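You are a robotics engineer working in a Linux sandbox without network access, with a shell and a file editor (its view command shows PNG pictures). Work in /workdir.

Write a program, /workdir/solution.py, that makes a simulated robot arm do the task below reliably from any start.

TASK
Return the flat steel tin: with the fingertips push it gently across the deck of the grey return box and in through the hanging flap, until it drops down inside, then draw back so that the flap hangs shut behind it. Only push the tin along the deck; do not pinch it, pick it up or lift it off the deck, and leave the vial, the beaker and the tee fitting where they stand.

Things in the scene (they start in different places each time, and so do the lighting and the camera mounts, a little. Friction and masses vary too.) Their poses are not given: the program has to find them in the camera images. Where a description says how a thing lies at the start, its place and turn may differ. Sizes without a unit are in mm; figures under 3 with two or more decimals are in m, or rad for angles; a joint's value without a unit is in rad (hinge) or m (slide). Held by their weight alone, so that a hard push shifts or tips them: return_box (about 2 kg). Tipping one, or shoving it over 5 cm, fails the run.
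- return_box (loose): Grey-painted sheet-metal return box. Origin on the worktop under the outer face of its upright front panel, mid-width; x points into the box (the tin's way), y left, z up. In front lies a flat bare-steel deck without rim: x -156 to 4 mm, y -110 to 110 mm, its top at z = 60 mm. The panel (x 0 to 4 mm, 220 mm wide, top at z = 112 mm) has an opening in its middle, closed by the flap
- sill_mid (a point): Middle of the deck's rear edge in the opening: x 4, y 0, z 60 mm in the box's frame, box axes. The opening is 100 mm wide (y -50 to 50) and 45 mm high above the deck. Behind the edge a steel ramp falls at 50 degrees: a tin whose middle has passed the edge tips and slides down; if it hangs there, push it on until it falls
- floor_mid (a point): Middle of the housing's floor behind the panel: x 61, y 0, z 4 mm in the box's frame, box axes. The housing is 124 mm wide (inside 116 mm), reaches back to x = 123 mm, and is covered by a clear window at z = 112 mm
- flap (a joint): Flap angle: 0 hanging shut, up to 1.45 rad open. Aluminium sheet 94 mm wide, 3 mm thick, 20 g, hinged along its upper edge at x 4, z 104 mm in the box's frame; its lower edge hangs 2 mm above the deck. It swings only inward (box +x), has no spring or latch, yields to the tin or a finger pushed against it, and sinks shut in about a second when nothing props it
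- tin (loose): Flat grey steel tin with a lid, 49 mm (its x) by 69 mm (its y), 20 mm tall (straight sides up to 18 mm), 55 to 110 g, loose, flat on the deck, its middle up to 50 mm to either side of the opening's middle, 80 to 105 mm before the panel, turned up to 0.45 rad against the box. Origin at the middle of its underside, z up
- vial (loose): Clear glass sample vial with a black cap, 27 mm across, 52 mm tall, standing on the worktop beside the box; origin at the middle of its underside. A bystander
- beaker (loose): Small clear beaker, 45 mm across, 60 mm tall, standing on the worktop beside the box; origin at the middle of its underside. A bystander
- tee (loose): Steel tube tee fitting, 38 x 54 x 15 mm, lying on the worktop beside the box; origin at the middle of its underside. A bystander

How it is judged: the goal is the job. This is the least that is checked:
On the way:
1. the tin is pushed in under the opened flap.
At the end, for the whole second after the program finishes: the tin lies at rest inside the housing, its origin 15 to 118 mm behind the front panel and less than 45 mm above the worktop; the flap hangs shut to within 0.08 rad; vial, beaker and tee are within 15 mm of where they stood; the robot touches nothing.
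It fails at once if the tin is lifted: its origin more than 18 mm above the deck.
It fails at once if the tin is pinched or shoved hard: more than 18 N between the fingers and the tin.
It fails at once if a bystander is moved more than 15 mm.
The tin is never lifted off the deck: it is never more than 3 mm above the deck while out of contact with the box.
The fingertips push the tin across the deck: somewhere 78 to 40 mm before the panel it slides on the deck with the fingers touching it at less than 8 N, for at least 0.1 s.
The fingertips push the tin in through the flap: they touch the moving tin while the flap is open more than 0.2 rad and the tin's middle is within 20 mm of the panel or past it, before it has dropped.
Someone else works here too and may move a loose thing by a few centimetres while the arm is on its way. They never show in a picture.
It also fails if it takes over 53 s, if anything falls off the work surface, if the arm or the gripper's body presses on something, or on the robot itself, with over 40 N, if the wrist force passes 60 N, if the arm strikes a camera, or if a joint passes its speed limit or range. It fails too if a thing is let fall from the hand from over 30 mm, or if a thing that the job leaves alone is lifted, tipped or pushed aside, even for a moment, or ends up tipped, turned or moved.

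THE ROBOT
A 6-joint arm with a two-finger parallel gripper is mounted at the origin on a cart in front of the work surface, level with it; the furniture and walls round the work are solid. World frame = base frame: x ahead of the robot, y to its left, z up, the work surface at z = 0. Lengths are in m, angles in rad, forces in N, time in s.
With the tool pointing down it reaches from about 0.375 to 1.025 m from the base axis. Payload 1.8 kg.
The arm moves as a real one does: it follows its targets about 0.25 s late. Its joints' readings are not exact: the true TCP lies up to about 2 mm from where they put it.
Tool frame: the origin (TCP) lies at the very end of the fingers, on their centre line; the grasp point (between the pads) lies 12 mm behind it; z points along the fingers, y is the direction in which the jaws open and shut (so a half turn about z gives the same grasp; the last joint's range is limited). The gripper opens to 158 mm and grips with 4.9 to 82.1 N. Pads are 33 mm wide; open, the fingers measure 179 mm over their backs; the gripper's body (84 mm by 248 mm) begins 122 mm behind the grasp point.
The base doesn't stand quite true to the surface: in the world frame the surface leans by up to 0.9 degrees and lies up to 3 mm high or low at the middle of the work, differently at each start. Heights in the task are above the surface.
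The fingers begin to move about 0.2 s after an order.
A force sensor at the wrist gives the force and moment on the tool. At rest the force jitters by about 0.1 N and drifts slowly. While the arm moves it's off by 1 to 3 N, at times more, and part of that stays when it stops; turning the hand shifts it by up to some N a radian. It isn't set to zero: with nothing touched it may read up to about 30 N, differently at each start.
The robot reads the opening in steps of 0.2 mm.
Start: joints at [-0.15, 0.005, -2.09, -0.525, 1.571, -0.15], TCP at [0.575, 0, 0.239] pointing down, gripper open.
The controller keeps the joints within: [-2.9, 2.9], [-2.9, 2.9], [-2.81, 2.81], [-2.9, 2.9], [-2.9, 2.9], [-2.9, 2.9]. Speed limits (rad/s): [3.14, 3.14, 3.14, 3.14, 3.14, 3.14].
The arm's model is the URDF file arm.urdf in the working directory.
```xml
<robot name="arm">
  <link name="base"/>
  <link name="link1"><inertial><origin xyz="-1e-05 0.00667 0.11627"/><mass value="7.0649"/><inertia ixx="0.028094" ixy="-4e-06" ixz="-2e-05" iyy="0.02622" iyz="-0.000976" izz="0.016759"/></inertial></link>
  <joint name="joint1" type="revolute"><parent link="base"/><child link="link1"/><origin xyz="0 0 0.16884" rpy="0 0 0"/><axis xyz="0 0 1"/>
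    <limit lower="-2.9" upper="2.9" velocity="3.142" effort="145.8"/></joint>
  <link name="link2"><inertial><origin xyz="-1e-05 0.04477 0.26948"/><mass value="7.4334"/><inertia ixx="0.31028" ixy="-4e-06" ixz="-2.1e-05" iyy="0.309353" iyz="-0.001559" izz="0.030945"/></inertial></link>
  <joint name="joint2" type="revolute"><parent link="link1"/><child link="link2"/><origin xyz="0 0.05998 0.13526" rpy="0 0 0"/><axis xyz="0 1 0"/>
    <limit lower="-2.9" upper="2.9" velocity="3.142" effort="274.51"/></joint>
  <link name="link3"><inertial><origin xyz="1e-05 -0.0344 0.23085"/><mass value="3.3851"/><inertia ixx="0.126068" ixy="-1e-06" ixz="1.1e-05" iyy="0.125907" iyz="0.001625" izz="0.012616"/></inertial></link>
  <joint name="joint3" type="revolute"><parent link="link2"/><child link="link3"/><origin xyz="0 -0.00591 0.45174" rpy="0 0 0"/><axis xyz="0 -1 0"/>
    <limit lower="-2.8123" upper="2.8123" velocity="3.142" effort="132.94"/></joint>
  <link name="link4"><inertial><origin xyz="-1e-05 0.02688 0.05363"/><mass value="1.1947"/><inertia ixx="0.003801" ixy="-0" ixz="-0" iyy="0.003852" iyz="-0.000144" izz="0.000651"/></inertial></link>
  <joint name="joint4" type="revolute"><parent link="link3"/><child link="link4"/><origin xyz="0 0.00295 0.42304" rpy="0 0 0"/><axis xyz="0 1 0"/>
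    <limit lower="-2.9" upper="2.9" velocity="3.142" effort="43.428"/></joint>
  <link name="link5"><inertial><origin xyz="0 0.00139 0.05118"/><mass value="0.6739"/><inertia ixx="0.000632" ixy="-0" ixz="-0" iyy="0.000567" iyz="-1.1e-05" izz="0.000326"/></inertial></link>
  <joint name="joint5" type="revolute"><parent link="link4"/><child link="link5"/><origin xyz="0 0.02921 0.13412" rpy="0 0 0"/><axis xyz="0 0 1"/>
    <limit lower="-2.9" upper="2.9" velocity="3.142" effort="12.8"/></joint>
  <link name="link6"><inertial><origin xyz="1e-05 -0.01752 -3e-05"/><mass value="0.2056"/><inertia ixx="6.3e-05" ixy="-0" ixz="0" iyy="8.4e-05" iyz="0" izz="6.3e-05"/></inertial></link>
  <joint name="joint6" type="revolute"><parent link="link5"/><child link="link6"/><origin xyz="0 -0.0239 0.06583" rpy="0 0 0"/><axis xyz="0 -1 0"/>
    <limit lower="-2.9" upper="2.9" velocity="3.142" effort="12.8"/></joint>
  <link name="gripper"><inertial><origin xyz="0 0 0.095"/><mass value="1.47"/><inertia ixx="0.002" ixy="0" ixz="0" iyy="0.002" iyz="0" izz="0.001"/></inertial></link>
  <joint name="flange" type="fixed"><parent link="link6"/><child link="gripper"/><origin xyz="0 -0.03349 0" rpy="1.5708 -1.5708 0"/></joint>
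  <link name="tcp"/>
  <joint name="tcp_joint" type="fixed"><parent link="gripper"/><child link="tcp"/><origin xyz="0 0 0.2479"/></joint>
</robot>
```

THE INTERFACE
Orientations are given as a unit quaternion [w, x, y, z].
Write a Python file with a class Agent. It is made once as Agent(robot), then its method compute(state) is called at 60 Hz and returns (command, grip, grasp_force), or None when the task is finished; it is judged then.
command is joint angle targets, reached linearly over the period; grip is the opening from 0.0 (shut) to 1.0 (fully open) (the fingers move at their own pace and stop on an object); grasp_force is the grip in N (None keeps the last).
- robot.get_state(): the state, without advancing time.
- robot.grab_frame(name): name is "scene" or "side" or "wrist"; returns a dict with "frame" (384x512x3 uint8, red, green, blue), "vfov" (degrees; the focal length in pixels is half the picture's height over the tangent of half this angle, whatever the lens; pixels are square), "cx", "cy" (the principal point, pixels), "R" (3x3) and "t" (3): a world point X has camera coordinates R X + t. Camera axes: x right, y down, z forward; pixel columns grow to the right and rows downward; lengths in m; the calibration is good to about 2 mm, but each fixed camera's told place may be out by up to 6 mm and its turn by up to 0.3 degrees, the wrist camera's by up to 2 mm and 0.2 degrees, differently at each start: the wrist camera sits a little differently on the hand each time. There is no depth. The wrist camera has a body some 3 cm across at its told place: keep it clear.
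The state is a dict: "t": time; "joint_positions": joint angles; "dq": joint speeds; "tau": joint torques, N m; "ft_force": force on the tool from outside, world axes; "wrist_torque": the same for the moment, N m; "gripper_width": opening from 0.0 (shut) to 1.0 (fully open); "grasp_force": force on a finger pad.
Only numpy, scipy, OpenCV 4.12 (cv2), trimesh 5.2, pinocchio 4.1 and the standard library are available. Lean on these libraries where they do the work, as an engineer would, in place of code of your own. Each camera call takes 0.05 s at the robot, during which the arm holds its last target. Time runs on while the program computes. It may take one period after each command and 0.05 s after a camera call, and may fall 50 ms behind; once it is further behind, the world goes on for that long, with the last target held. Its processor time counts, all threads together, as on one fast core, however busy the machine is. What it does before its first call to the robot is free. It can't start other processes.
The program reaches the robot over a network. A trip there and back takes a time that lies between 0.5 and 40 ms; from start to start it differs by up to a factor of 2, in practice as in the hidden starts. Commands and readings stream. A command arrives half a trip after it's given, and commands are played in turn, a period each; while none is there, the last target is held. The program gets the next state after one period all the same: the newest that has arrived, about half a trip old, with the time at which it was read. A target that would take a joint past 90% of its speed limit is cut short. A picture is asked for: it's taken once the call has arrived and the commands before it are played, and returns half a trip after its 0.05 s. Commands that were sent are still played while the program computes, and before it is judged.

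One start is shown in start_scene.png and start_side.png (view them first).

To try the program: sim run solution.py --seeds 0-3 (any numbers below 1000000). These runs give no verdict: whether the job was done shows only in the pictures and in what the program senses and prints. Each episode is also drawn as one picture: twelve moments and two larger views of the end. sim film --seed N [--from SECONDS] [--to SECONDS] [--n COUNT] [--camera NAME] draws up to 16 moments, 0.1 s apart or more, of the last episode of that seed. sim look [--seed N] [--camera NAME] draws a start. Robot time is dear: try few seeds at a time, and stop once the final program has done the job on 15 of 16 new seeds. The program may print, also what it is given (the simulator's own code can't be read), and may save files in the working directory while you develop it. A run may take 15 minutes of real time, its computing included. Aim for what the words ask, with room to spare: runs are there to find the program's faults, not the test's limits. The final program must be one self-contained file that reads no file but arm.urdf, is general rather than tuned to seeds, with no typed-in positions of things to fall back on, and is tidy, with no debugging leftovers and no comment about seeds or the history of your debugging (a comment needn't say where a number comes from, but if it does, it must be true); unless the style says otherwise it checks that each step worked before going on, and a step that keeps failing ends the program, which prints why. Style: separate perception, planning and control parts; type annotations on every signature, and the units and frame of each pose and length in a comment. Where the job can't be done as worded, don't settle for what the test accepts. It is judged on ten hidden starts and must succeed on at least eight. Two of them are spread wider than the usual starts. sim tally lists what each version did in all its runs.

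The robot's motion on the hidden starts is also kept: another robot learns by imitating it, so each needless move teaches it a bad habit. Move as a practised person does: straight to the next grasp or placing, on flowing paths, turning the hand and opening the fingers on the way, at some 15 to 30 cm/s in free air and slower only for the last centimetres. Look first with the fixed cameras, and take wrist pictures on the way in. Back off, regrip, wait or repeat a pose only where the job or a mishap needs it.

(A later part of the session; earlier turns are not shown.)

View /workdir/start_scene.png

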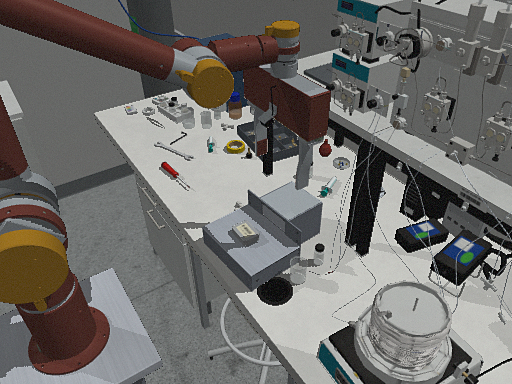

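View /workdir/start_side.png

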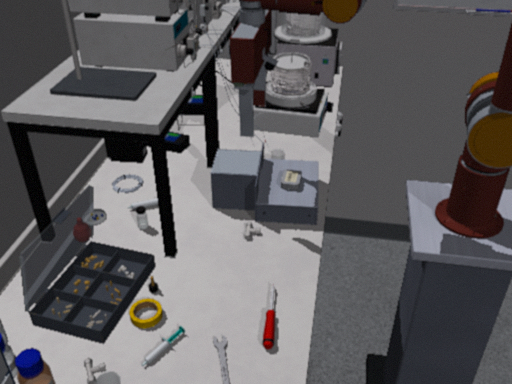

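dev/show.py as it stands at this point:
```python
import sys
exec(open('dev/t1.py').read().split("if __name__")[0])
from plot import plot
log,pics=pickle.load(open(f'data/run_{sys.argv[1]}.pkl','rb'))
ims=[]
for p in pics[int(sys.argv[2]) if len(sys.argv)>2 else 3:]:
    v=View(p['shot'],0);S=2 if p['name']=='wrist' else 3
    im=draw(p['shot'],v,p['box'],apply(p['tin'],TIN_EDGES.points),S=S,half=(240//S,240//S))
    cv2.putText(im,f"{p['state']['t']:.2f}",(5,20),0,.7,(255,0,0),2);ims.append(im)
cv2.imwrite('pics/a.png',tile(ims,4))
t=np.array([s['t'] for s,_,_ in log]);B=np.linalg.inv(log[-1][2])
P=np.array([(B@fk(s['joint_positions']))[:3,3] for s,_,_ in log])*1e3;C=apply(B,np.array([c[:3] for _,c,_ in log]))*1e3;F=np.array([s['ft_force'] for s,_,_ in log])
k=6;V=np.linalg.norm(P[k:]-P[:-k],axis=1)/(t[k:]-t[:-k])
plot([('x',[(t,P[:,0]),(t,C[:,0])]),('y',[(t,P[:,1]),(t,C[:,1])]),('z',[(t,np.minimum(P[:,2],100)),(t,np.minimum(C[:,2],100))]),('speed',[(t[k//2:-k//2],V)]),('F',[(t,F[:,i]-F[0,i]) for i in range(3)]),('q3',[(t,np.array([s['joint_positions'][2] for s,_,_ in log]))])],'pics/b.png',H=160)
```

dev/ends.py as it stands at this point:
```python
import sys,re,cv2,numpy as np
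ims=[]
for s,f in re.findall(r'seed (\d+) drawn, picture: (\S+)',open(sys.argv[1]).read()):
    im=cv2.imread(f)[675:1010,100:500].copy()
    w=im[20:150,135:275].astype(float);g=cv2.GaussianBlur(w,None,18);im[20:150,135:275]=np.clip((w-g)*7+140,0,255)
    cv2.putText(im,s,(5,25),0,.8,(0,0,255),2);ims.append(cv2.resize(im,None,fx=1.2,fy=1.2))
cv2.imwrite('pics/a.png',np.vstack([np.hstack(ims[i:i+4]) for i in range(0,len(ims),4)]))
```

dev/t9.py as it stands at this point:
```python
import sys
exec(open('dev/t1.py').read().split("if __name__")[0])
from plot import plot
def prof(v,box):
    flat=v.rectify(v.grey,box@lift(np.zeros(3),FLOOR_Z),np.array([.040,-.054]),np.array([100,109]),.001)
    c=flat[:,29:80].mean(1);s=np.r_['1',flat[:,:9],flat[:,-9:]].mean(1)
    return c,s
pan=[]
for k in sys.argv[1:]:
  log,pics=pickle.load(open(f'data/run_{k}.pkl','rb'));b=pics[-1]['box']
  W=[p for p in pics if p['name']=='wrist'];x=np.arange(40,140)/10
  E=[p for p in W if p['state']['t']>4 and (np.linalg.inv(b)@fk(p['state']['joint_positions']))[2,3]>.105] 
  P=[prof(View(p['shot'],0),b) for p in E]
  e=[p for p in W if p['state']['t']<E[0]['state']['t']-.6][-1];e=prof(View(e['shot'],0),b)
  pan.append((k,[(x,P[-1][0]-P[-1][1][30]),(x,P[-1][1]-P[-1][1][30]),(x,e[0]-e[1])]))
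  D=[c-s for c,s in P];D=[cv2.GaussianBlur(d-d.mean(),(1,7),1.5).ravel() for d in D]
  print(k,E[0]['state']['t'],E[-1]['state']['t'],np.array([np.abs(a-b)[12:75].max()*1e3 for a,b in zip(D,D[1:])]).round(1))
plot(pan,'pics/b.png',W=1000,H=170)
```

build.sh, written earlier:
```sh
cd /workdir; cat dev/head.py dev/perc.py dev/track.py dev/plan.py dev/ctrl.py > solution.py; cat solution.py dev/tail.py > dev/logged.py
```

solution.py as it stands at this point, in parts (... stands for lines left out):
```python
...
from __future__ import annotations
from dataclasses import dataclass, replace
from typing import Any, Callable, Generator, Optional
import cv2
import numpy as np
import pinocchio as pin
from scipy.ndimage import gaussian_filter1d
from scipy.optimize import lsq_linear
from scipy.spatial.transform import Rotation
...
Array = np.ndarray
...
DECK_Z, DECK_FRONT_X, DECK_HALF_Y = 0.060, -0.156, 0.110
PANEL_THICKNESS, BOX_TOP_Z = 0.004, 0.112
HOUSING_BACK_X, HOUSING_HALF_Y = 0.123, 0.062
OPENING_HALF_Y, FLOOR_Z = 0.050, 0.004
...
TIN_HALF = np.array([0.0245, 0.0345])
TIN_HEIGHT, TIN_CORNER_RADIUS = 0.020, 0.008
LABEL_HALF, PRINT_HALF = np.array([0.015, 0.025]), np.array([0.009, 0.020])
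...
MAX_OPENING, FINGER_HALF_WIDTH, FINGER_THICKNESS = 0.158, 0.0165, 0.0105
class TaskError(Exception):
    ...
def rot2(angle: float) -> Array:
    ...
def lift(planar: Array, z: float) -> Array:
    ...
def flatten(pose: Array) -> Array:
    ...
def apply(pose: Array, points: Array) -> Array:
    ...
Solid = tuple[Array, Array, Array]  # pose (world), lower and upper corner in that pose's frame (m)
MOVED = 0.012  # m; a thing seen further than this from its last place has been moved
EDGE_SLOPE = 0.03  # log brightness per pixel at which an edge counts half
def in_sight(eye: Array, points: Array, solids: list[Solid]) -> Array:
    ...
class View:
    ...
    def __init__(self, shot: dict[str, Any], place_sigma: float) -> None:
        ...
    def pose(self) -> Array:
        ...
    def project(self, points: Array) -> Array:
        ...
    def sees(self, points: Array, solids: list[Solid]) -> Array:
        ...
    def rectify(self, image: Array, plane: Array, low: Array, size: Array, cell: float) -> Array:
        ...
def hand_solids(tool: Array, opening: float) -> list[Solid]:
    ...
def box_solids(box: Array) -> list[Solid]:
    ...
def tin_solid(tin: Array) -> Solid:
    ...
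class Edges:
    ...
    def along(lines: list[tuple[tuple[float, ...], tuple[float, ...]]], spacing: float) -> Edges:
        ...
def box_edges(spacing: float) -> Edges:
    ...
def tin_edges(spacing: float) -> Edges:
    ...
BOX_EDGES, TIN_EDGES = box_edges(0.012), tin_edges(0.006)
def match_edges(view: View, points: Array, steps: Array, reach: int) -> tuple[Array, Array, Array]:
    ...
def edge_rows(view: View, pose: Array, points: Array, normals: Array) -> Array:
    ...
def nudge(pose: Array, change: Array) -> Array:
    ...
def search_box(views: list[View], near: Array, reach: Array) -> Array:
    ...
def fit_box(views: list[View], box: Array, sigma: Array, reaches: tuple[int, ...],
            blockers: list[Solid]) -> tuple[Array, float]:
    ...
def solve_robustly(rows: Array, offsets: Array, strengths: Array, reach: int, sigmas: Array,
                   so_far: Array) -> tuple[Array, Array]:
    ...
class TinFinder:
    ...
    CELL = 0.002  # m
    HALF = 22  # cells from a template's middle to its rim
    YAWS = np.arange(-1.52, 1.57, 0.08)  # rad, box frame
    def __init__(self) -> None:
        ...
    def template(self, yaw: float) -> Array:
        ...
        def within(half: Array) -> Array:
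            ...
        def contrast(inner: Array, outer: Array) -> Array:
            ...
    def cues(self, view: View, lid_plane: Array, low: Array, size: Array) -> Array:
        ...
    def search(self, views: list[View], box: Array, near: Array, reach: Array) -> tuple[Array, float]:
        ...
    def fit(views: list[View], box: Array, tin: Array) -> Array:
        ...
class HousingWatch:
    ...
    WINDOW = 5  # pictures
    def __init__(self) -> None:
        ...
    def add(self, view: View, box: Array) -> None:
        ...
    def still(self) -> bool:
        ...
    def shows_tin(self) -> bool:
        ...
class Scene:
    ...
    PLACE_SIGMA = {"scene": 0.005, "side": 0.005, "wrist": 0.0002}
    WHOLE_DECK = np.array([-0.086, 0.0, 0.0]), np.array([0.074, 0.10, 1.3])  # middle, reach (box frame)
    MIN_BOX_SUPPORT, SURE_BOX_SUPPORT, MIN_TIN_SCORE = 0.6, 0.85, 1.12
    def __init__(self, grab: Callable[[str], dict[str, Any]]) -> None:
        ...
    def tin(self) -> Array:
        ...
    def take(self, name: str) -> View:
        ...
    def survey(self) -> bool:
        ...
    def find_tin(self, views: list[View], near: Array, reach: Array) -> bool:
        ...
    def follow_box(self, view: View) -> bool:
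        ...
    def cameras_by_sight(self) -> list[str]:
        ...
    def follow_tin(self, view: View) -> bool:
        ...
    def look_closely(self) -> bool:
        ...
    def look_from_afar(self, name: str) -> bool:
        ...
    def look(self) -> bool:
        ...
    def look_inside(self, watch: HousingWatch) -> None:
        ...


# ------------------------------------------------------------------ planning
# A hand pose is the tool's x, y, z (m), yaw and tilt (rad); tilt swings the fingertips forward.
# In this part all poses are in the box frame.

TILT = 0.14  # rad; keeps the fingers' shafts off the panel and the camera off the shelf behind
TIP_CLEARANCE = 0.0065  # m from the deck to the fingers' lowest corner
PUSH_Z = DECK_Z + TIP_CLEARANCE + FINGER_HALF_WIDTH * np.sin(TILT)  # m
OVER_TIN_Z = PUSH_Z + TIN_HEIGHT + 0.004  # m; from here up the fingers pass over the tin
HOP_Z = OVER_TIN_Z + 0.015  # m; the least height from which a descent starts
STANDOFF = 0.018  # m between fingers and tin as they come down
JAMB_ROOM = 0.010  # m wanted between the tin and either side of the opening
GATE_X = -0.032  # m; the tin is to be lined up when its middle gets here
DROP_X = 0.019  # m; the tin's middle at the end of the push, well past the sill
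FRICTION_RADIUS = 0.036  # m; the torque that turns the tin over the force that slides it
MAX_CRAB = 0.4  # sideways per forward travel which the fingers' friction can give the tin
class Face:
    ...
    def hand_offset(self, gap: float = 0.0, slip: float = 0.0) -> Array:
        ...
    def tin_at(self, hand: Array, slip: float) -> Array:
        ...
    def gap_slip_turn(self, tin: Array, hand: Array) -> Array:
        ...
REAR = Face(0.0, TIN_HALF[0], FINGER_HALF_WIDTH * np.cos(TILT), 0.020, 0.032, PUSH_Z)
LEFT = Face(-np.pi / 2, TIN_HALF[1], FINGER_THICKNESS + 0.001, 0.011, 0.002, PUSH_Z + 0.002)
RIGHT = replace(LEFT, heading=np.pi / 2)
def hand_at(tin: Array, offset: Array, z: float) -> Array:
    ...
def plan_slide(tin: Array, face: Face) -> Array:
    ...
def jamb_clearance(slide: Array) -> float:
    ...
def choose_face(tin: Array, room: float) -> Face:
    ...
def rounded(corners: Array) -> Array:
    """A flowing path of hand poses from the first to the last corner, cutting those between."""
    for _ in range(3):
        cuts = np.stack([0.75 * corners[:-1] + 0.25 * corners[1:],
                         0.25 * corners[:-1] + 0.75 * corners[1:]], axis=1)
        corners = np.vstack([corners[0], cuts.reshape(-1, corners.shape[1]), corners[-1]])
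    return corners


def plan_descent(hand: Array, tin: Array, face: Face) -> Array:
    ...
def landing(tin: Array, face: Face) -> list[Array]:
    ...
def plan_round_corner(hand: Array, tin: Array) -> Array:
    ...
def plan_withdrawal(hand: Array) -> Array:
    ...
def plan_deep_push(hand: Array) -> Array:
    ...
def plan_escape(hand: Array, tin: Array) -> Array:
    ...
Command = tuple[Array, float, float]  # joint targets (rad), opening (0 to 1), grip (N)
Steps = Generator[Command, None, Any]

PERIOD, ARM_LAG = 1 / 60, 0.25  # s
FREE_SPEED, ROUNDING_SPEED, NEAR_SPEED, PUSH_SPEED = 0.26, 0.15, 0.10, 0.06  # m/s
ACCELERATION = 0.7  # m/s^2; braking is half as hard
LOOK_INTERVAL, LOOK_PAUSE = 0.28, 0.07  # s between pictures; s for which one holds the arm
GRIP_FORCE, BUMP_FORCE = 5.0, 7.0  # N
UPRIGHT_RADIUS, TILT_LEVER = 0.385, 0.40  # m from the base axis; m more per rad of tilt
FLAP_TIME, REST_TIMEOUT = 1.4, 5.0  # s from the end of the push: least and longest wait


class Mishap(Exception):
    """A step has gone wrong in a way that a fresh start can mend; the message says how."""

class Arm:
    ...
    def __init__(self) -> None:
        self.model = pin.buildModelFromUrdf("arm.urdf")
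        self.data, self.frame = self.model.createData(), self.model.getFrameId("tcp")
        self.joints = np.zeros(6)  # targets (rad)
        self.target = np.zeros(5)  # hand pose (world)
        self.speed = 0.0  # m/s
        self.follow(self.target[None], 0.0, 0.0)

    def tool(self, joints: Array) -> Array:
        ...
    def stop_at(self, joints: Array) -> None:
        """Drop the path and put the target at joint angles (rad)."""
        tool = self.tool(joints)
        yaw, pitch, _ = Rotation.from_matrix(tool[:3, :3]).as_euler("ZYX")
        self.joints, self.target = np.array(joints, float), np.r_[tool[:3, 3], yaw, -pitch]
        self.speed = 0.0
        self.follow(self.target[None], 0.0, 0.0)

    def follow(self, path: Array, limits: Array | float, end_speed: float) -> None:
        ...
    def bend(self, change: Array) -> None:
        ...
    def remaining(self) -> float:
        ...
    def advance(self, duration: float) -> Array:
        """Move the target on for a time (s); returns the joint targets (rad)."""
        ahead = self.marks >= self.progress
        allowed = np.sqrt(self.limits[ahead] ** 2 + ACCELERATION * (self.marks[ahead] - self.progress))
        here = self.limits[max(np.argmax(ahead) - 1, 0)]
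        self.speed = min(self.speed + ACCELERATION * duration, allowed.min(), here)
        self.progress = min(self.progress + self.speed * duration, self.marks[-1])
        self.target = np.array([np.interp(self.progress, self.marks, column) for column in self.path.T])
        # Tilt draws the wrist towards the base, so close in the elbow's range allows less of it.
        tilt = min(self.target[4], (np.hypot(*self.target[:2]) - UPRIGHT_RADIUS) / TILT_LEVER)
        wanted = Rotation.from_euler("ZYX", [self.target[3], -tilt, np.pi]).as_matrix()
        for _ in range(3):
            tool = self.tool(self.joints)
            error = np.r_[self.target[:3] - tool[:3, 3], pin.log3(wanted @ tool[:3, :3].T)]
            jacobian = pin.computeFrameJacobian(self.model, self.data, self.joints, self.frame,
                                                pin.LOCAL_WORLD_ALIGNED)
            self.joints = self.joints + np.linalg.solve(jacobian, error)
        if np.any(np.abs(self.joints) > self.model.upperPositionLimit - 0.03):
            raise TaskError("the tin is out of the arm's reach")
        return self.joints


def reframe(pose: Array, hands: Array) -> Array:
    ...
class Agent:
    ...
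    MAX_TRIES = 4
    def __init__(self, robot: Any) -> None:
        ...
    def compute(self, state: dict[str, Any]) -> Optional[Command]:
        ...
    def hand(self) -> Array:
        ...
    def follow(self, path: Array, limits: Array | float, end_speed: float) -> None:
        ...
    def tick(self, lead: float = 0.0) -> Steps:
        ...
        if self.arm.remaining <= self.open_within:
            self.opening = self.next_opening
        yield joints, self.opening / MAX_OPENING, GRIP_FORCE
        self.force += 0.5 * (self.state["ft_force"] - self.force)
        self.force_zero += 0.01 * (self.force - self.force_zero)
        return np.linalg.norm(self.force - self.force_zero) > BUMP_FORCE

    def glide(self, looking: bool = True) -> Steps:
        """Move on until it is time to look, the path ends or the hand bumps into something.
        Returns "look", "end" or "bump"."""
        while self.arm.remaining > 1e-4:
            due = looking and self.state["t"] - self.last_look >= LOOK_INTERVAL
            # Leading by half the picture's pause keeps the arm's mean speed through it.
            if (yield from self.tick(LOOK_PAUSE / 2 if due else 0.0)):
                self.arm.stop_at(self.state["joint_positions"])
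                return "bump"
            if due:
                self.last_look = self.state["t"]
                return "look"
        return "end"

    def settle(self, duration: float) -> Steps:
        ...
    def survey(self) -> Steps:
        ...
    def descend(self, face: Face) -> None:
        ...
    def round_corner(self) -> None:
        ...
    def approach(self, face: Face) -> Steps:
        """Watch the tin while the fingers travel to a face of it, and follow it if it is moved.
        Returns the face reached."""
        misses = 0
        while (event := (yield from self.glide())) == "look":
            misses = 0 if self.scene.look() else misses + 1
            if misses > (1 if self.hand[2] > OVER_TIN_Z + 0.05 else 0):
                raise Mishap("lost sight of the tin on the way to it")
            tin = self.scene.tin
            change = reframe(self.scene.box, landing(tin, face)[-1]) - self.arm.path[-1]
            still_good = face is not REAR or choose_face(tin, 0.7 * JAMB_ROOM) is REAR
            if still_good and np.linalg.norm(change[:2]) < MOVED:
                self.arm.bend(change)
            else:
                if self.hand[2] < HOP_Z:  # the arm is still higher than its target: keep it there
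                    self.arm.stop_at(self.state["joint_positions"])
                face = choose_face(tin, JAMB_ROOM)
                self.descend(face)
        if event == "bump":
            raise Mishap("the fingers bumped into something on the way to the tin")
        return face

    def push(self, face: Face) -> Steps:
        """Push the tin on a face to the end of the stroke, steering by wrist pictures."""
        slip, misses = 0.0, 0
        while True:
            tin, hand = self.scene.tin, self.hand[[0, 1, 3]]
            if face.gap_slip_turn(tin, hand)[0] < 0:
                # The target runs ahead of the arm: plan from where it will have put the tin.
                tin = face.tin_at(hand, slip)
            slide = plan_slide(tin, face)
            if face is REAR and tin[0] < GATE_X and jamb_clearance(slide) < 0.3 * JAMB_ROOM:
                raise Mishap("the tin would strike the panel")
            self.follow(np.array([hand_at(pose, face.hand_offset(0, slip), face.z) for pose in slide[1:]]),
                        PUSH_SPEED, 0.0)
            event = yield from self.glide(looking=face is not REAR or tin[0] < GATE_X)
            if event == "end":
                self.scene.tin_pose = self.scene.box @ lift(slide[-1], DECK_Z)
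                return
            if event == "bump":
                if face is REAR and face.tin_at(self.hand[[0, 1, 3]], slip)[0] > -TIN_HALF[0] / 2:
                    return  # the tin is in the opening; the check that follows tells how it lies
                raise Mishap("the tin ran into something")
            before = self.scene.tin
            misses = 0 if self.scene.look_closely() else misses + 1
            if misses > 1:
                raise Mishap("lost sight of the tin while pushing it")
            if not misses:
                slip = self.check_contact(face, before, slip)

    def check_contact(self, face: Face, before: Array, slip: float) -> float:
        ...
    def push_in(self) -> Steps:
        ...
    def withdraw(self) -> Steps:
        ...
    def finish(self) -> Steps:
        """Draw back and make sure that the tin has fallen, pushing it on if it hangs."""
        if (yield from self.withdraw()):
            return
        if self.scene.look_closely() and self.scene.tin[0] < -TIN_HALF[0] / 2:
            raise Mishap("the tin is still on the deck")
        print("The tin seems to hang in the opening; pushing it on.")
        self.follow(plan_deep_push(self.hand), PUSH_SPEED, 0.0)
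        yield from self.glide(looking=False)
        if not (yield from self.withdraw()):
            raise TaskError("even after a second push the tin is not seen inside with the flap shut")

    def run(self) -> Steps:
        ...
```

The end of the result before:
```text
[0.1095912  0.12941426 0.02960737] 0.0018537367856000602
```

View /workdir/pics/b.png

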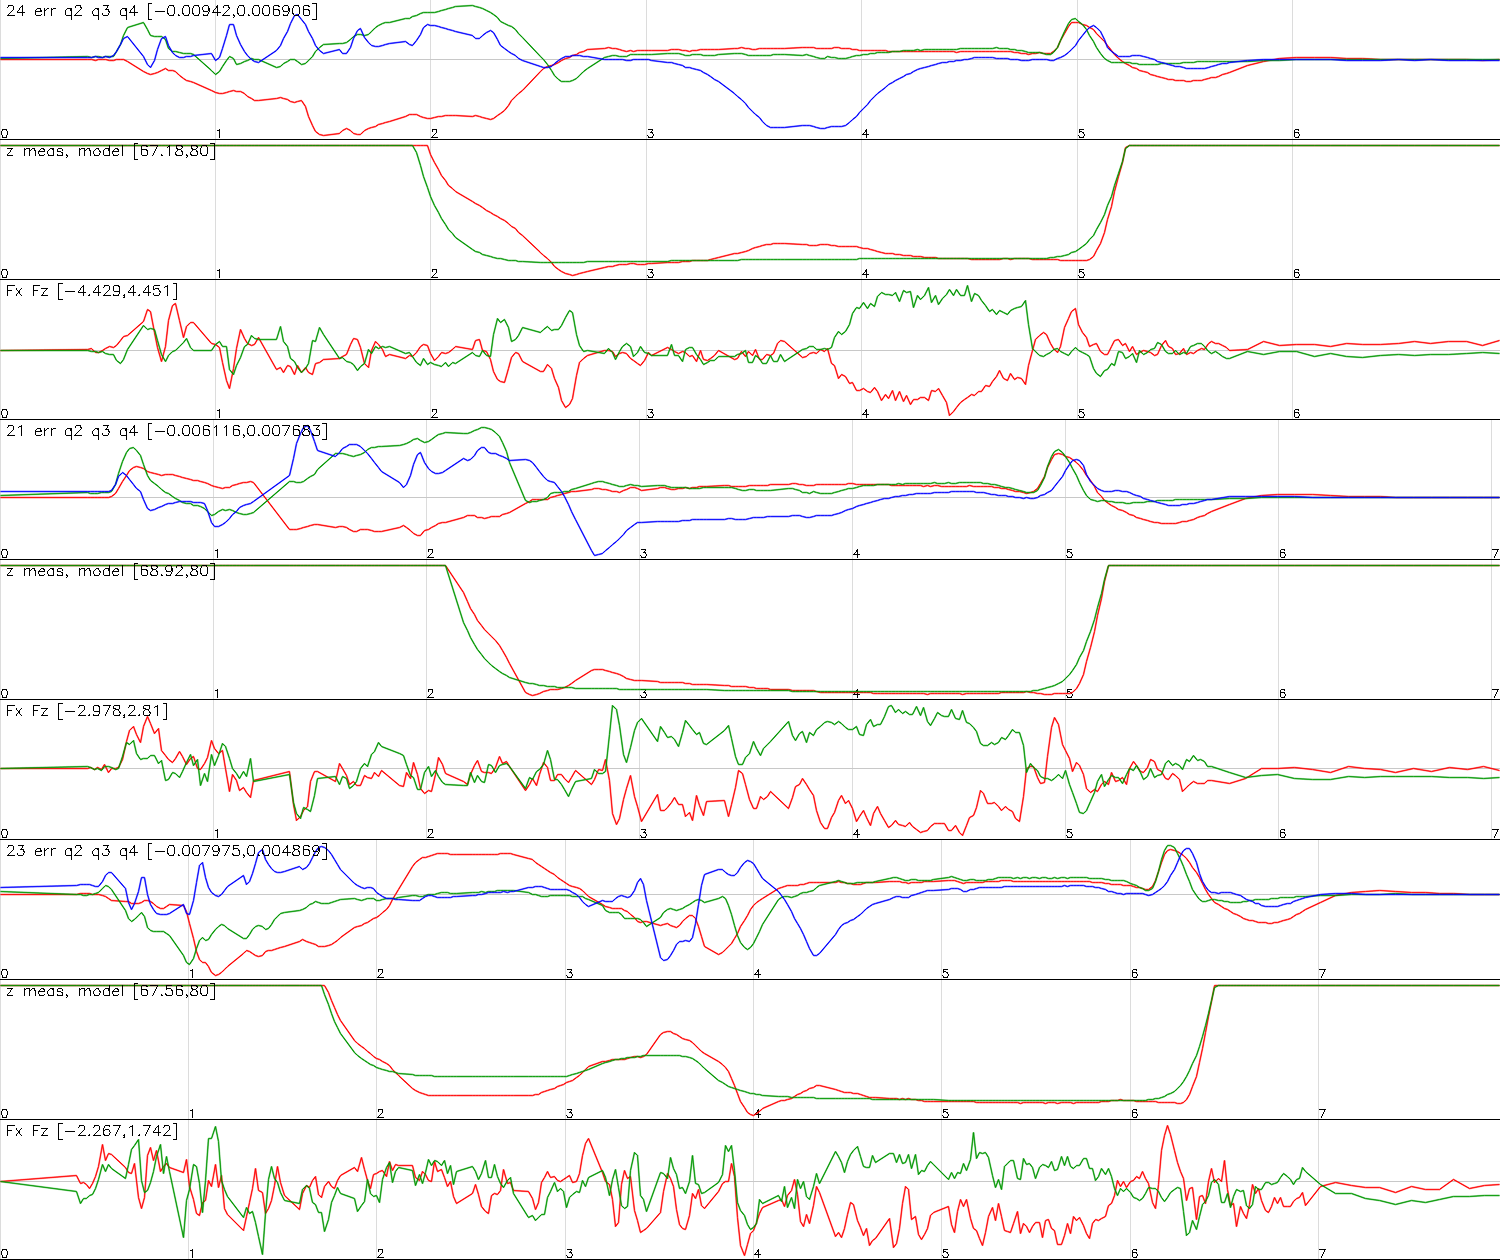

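```bash
cd /workdir; cp solution.py dev/v1.py; python - <<'E'
def rep(s,a,b):
    assert a in s,a; return s.replace(a,b)
s=open('dev/ctrl.py').read()
s=rep(s,"UPRIGHT_RADIUS,","# Fingers that sink while they push drag the tin down on to the deck, so they yield upwards.\nYIELD_FORCE, YIELD_RATE, MAX_YIELD = 0.7, 0.002, 0.002  # N from which; m/s per N; m at most\nUPRIGHT_RADIUS,")
s=rep(s,"        self.speed = 0.0  # m/s\n","        self.speed = 0.0  # m/s\n        self.yielded = 0.0  # m by which the tool is held above the target\n")
s=rep(s,"        self.speed = 0.0\n","        self.speed, self.yielded = 0.0, 0.0\n")
s=rep(s,"        for _ in range(3):\n            tool = self.tool(self.joints)\n            error = np.r_[self.target[:3] - tool","        place = self.target[:3] + (0.0, 0.0, self.yielded)\n        for _ in range(3):\n            tool = self.tool(self.joints)\n            error = np.r_[place - tool")
s=rep(s,'''    def glide(self, looking: bool = True) -> Steps:
        """Move on until it is time to look, the path ends or the hand bumps into something.
        Returns "look", "end" or "bump"."""''','''    def glide(self, looking: bool, pushing: bool) -> Steps:
        """Move on until it is time to look, the path ends or the hand bumps into something.
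        Returns "look", "end" or "bump"."""''')
s=rep(s,'''            if due:
''','''            load = self.force[2] - self.force_zero[2] - YIELD_FORCE
            if pushing and load > 0:
                self.arm.yielded = min(self.arm.yielded + YIELD_RATE * load * PERIOD, MAX_YIELD)
            if due:
''')
s=rep(s,"yield from self.glide()))","yield from self.glide(looking=True, pushing=False)))")
s=rep(s,"or tin[0] < GATE_X)","or tin[0] < GATE_X, pushing=True)")
s=rep(s,"self.glide(looking=False)","self.glide(looking=False, pushing=True)")
s=rep(s,"        misses = 0\n        while (event","        misses, self.arm.yielded = 0, 0.0\n        while (event")
s=rep(s,"        self.follow(plan_deep_push","        self.arm.yielded = 0.0\n        self.follow(plan_deep_push")
open('dev/ctrl.py','w').write(s)
s=open('dev/plan.py').read();s=rep(s,"TIP_CLEARANCE = 0.0065","TIP_CLEARANCE = 0.006");open('dev/plan.py','w').write(s)
E
sh dev/build.sh; sim run dev/logged.py --seeds 108 | grep -E "peaks|Done|Back|Stop|saved"; python dev/show.py 25
```

View /workdir/pics/b.png

```text
  peaks (forces smoothed over 0.04 s; joint_speed as a share of its limit): {'wrist_N': 5.1, 'joint_speed': 0.26}
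    Done: the tin lies in the housing and the hand has drawn back.
    saved 25 t 6.1
```

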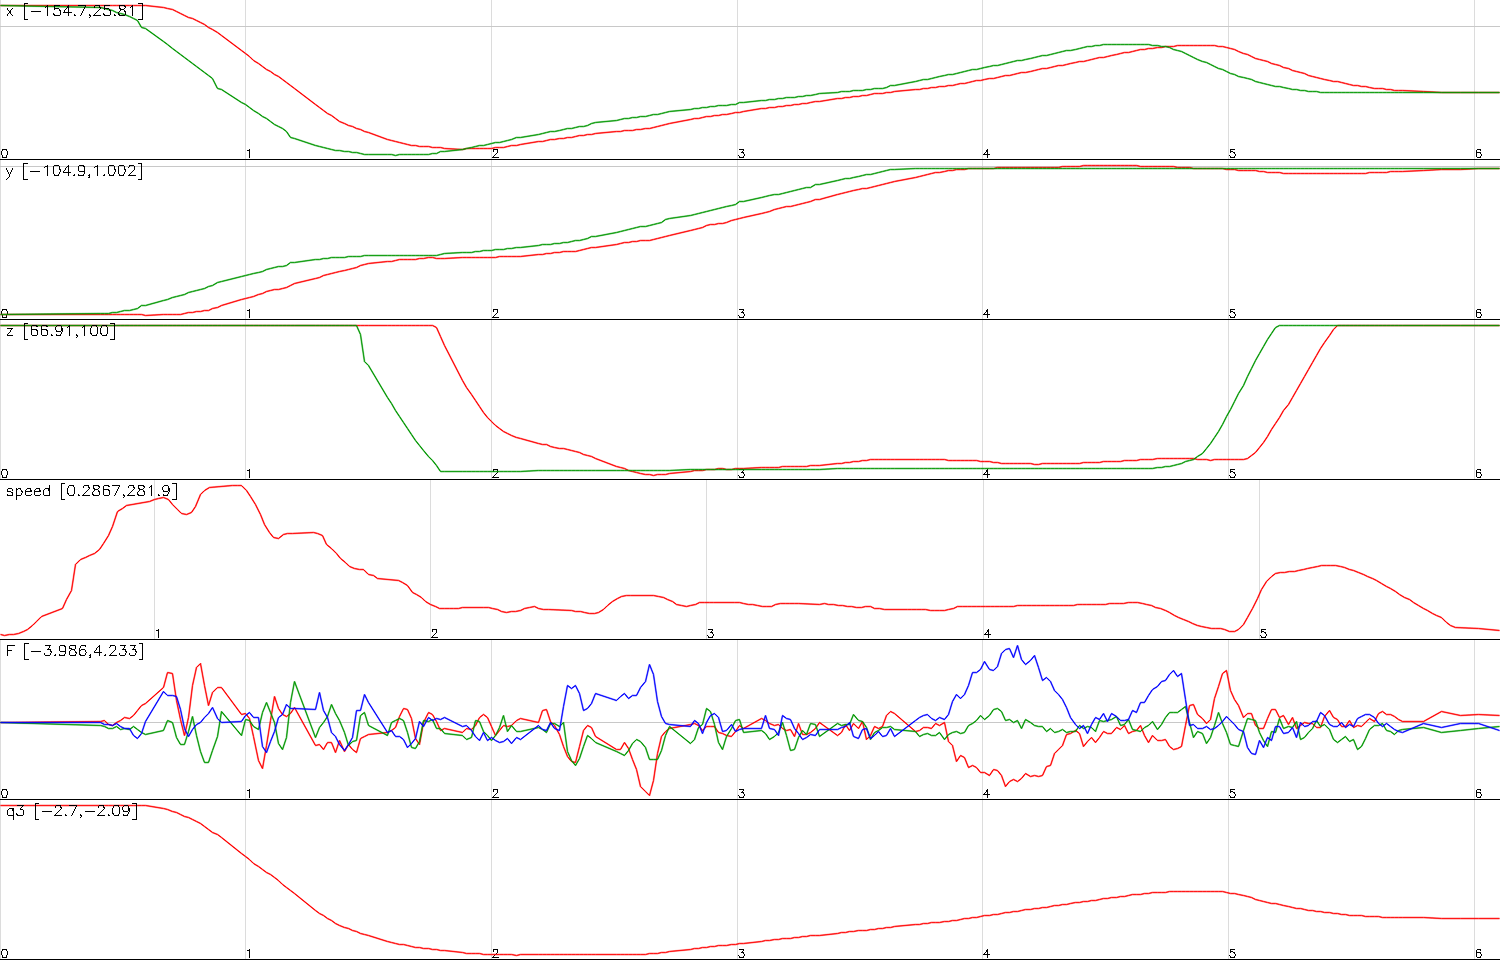

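```bash
cd /workdir; sim run solution.py --seeds 200-207 > out4.txt; sim run solution.py --seeds 208-215 >> out4.txt; grep -vE "printed|picture" out4.txt | sed 's/peaks.*: {/{/' | paste -sd' ' | sed 's/seed /\nseed /g' | cut -c1-260; python dev/ends.py out4.txt
```

View /workdir/pics/a.png

```text

seed 200: ran (10.57 s, 0.35 s of it while the program computed)   {'wrist_N': 3.66, 'joint_speed': 0.35}     The tin seems to hang in the opening; pushing it on.     Stopped: even after a second push the tin is not seen inside with the flap shut. 
seed 201: ran (7.5 s, 0.24 s of it while the program computed)   {'wrist_N': 2.28, 'joint_speed': 0.37}     Done: the tin lies in the housing and the hand has drawn back. 
seed 202: ran (7.07 s, 0.24 s of it while the program computed)   {'wrist_N': 3.25, 'joint_speed': 0.26}     Done: the tin lies in the housing and the hand has drawn back. 
seed 203: ran (7.98 s, 0.24 s of it while the program computed)   {'wrist_N': 3.16, 'joint_speed': 0.38}     Done: the tin lies in the housing and the hand has drawn back. 
seed 204: ran (8.36 s, 0.22 s of it while the program computed)   {'wrist_N': 3.01, 'joint_speed': 0.27}     Done: the tin lies in the housing and the hand has drawn back. 
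seed 205: ran (8.61 s, 0.23 s of it while the program computed)   {'wrist_N': 3.07, 'joint_speed': 0.33}     Done: the tin lies in the housing and the hand has drawn back. 
seed 206: ran (6.99 s, 0.23 s of it while the program computed)   {'wrist_N': 2.26, 'joint_speed': 0.38}     Done: the tin lies in the housing and the hand has drawn back. 
seed 207: ran (6.58 s, 0.23 s of it while the program computed)   {'wrist_N': 3.17, 'joint_speed': 0.34}     Done: the tin lies in the housing and the hand has drawn back. 8 run 
seed 208: ran (9.32 s, 0.23 s of it while the program computed)   {'wrist_N': 2.39, 'joint_speed': 0.24}     Done: the tin lies in the housing and the hand has drawn back. 
seed 209: ran (7.98 s, 0.22 s of it while the program computed)   {'wrist_N': 2.28, 'joint_speed': 0.29}     Done: the tin lies in the housing and the hand has drawn back. 
seed 210: ran (7.78 s, 0.22 s of it while the program computed)   {'wrist_N': 3.04, 'joint_speed': 0.26}     Done: the tin lies in the housing and the hand has drawn back. 
seed 211: ran (8.86 s, 0.23 s of it while the program computed)   {'wrist_N': 7.37, 'joint_speed': 0.32}     Done: the tin lies in the housing and the hand has drawn back. 
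seed 212: ran (8.1 s, 0.22 s of it while the program computed)   {'wrist_N': 5.05, 'joint_speed': 0.27}     Done: the tin lies in the housing and the hand has drawn back. 
seed 213: ran (7.48 s, 0.22 s of it while the program computed)   {'wrist_N': 5.25, 'joint_speed': 0.3}     Done: the tin lies in the housing and the hand has drawn back. 
seed 214: ran (7.21 s, 0.23 s of it while the program computed)   {'wrist_N': 2.81, 'joint_speed': 0.31}     Done: the tin lies in the housing and the hand has drawn back. 
seed 215: ran (7.29 s, 0.23 s of it while the program computed)   {'wrist_N': 2.58, 'joint_speed': 0.3}     Done: the tin lies in the housing and the hand has drawn back. 8 run
```

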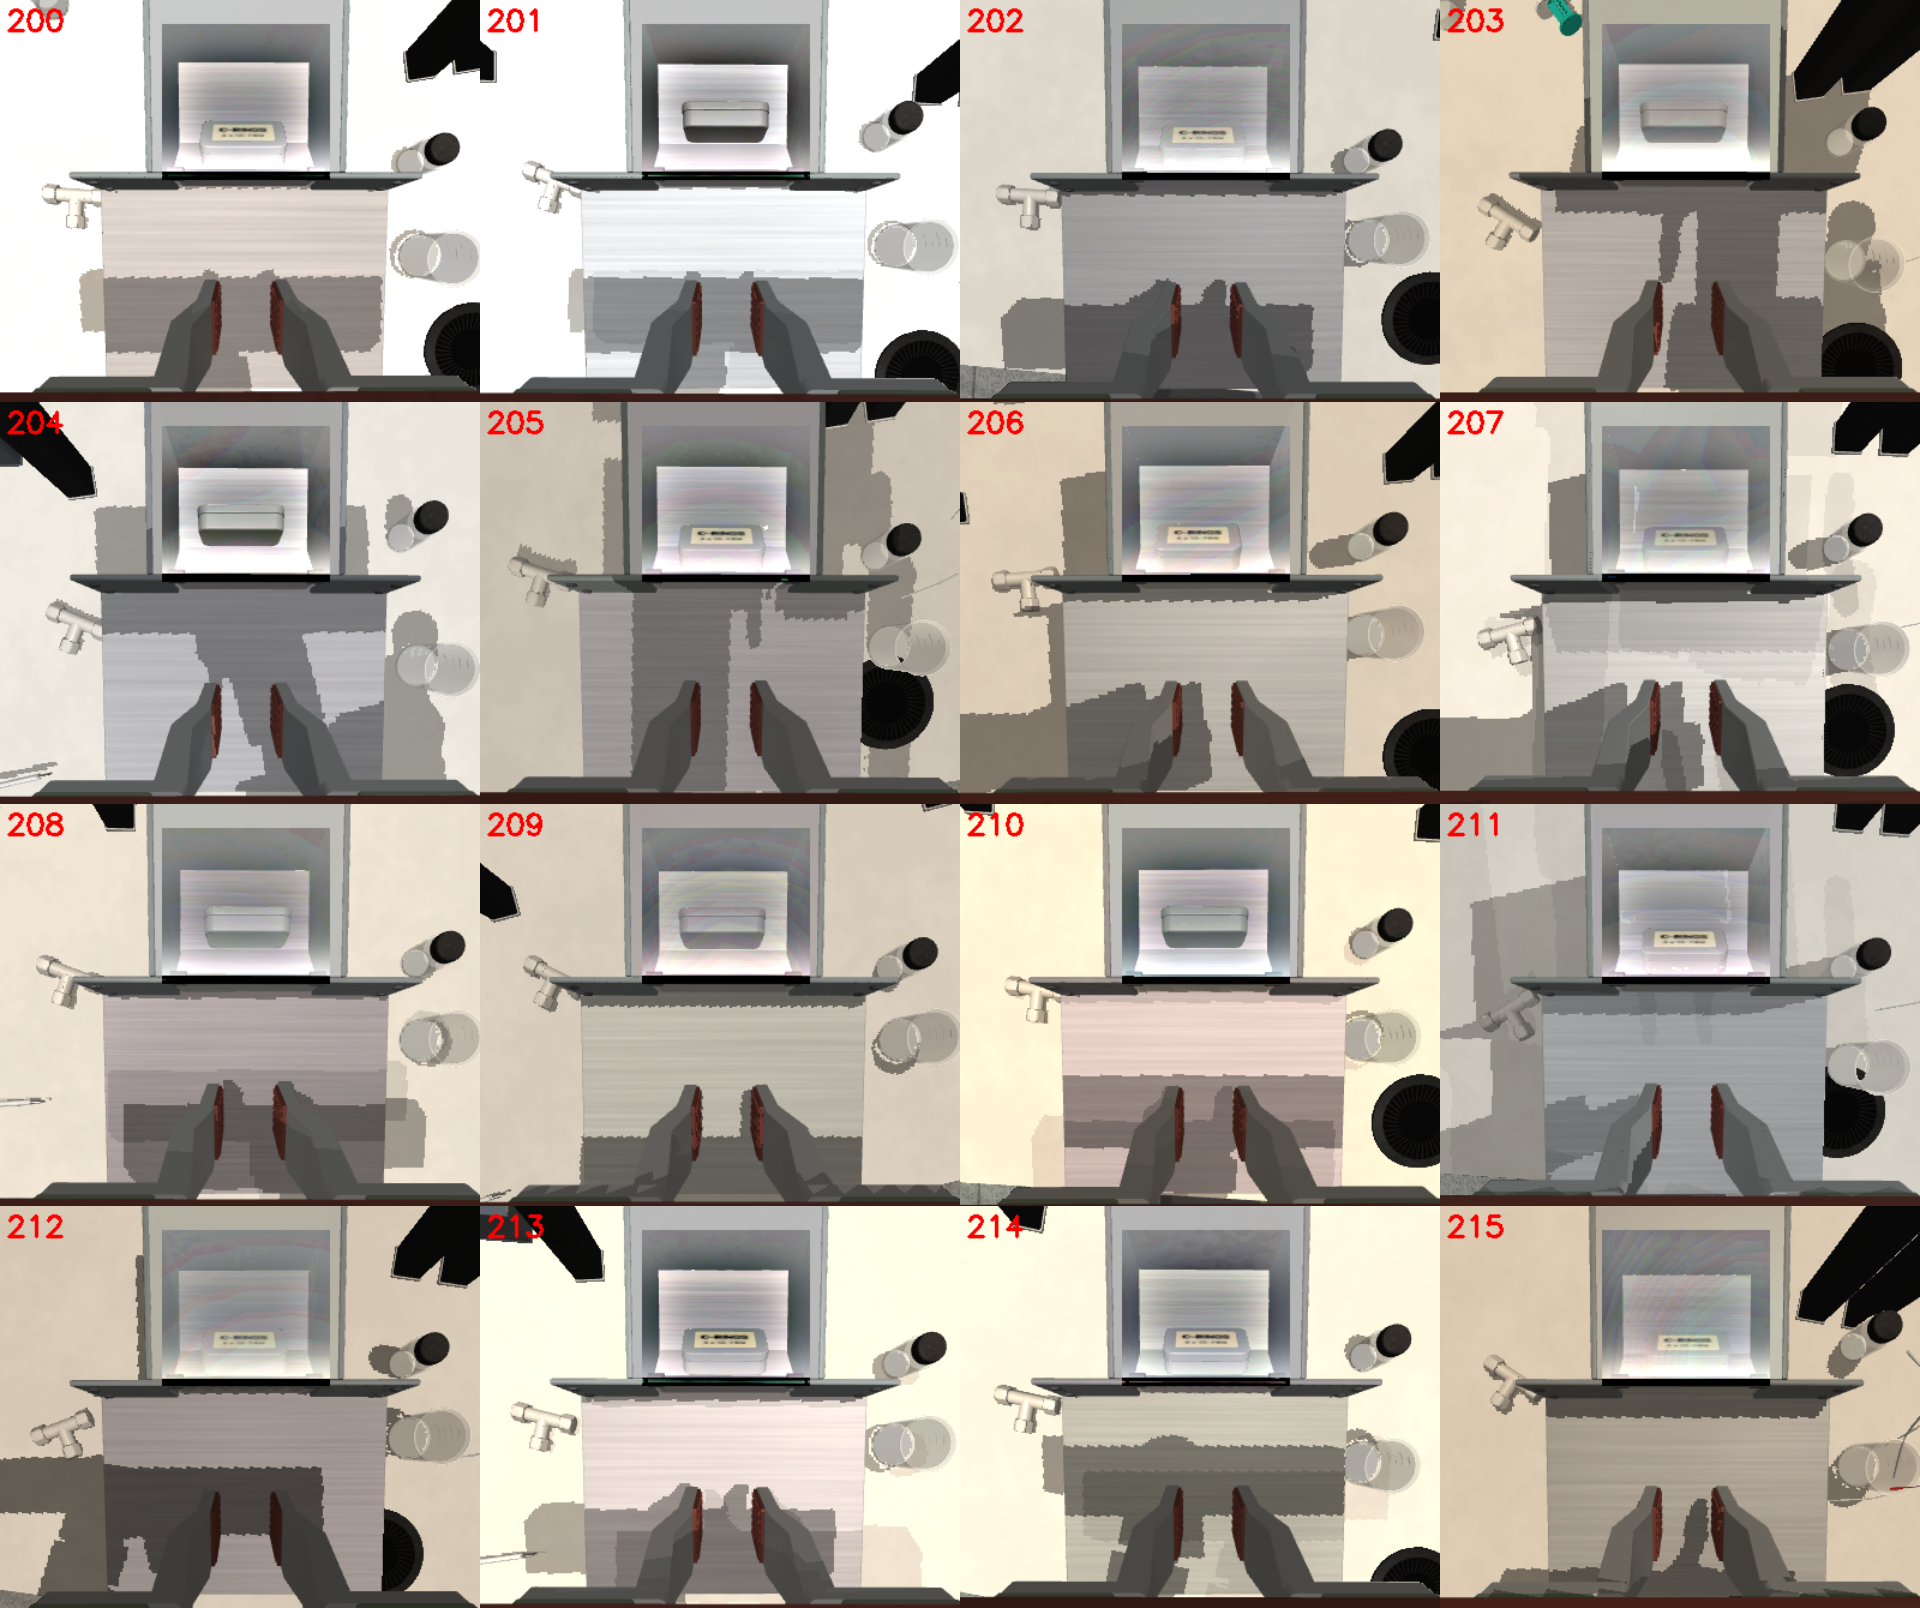

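```bash
cd /workdir; sim run dev/logged.py --seeds 200 | grep -E "inside|saved"; sim run dev/logged.py --seeds 211 | cut -c1-150|grep -v inside; python dev/show.py 27; python dev/t9.py 26 >/dev/null 2>&1; cp pics/b.png pics/c.png; python dev/show.py 27
```

View /workdir/pics/b.png

```text
           inside motion 0.0 tin 0.27 contrast 0.102 flap True
           inside motion 0.0051 tin 0.26 contrast 0.101 flap True
           inside motion 0.0051 tin 0.25 contrast 0.102 flap True
           inside motion 0.0056 tin 0.24 contrast 0.102 flap True
           inside motion 0.0056 tin 0.25 contrast 0.1 flap True
           inside motion 0.0042 tin 0.24 contrast 0.101 flap True
           inside motion 0.0 tin 0.26 contrast 0.1 flap True
           inside motion 0.002 tin 0.26 contrast 0.1 flap True
           inside motion 0.0031 tin 0.25 contrast 0.1 flap True
           inside motion 0.0031 tin 0.24 contrast 0.101 flap True
           inside motion 0.0041 tin 0.25 contrast 0.101 flap True
    Stopped: even after a second push the tin is not seen inside with the flap shut.
    saved 26 t 9.2
seed 211: ran (8.86 s, 0.23 s of it while the program computed)
  peaks (forces smoothed over 0.04 s; joint_speed as a share of its limit): {'wrist_N': 7.37, 'joint_speed': 0.32}
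  printed:
    0.00 survey wrist True 221ms box [546.08   8.63  -2.66   0.07] tin [-96.87  49.45   0.06] hand [ 26.   -9.1 236.9] -0.07
    0.58 look_closely wrist True 14ms box [546.14   8.6   -2.67   0.07] tin [-96.92  49.6    0.06] hand [ 26.1  -9.1 237. ] -0.07
    0.89 look_closely wrist True 17ms box [545.77   9.56  -2.67   0.07] tin [-96.98  49.35   0.06] hand [ -0.3  15.2 218.5] -0.05
    1.20 look_from_afar scene True 15ms box [545.77   9.56  -2.67   0.07] tin [-96.98  49.35   0.06] hand [-47.1  62.6 180.9] 0.01
    1.51 look_from_afar scene True 15ms box [545.77   9.56  -2.67   0.07] tin [-96.98  49.35   0.06] hand [-83.9  99.6 131.2] 0.05
    1.82 look_closely wrist True 14ms box [547.22   8.43  -2.82   0.07] tin [-97.29  49.35   0.06] hand [-97.2 111.7  88.7] 0.06
    2.12 look_closely wrist True 16ms box [547.41   7.96  -2.87   0.07] tin [-97.52  49.21   0.05] hand [-99.5 106.4  73.7] 0.07
    2.42 look_closely wrist True 15ms box [547.51   7.83  -2.89   0.07] tin [-96.72  43.06   0.04] hand [-97.3  89.4  71.7] 0.04
    2.72 look_closely wrist True 13ms box [547.49   7.97  -2.88   0.07] tin [-95.73  24.51   0.01] hand [-95.   70.8  71.6] 0.01
    3.17 look_from_afar scene True 14ms box [547.49   7.97  -2.88   0.07] tin [-97.24  -0.     0.  ] hand [-100.2   48.9   70. ] 0.0
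    3.48 look_closely wrist True 19ms box [546.56   8.41  -2.82   0.07] tin [-98.3    2.13   0.02] hand [-133.4   55.2   71.8] 0.0
    3.79 look_closely wrist True 15ms box [547.04   7.89  -2.86   0.07] tin [-98.04   2.2    0.01] hand [-155.4   23.5   72.3] 0.01
    4.10 look_closely wrist True 16ms box [547.52   8.38  -2.8    0.07] tin [-98.27   2.26   0.01] hand [-148.7    3.4   68.5] 0.01
    4.40 look_closely wrist True 17ms box [547.65   8.38  -2.75   0.07] tin [-93.93   1.49   0.  ] hand [-134.5    2.2   65.8] 0.0
    4.70 look_closely wrist True 15ms box [547.72   8.43  -2.68   0.07] tin [-73.84  -1.19  -0.02] hand [-114.6    0.    66.5] -0.02
    5.00 look_closely wrist True 14ms box [547.77   8.47  -2.61   0.07] tin [-51.11  -0.64  -0.01] hand [-92.2   0.4  68.8] -0.01
    5.31 look_closely wrist True 16ms box [547.55   8.43  -2.53   0.07] tin [-30.82  -0.11  -0.  ] hand [-71.7   0.5  69.1] -0.0
    Done: the tin lies in the housing and the hand has drawn back.
    saved 27 t 7.5
seed 211 drawn, picture: /workdir/pics/film_71_211.png
1 run
```

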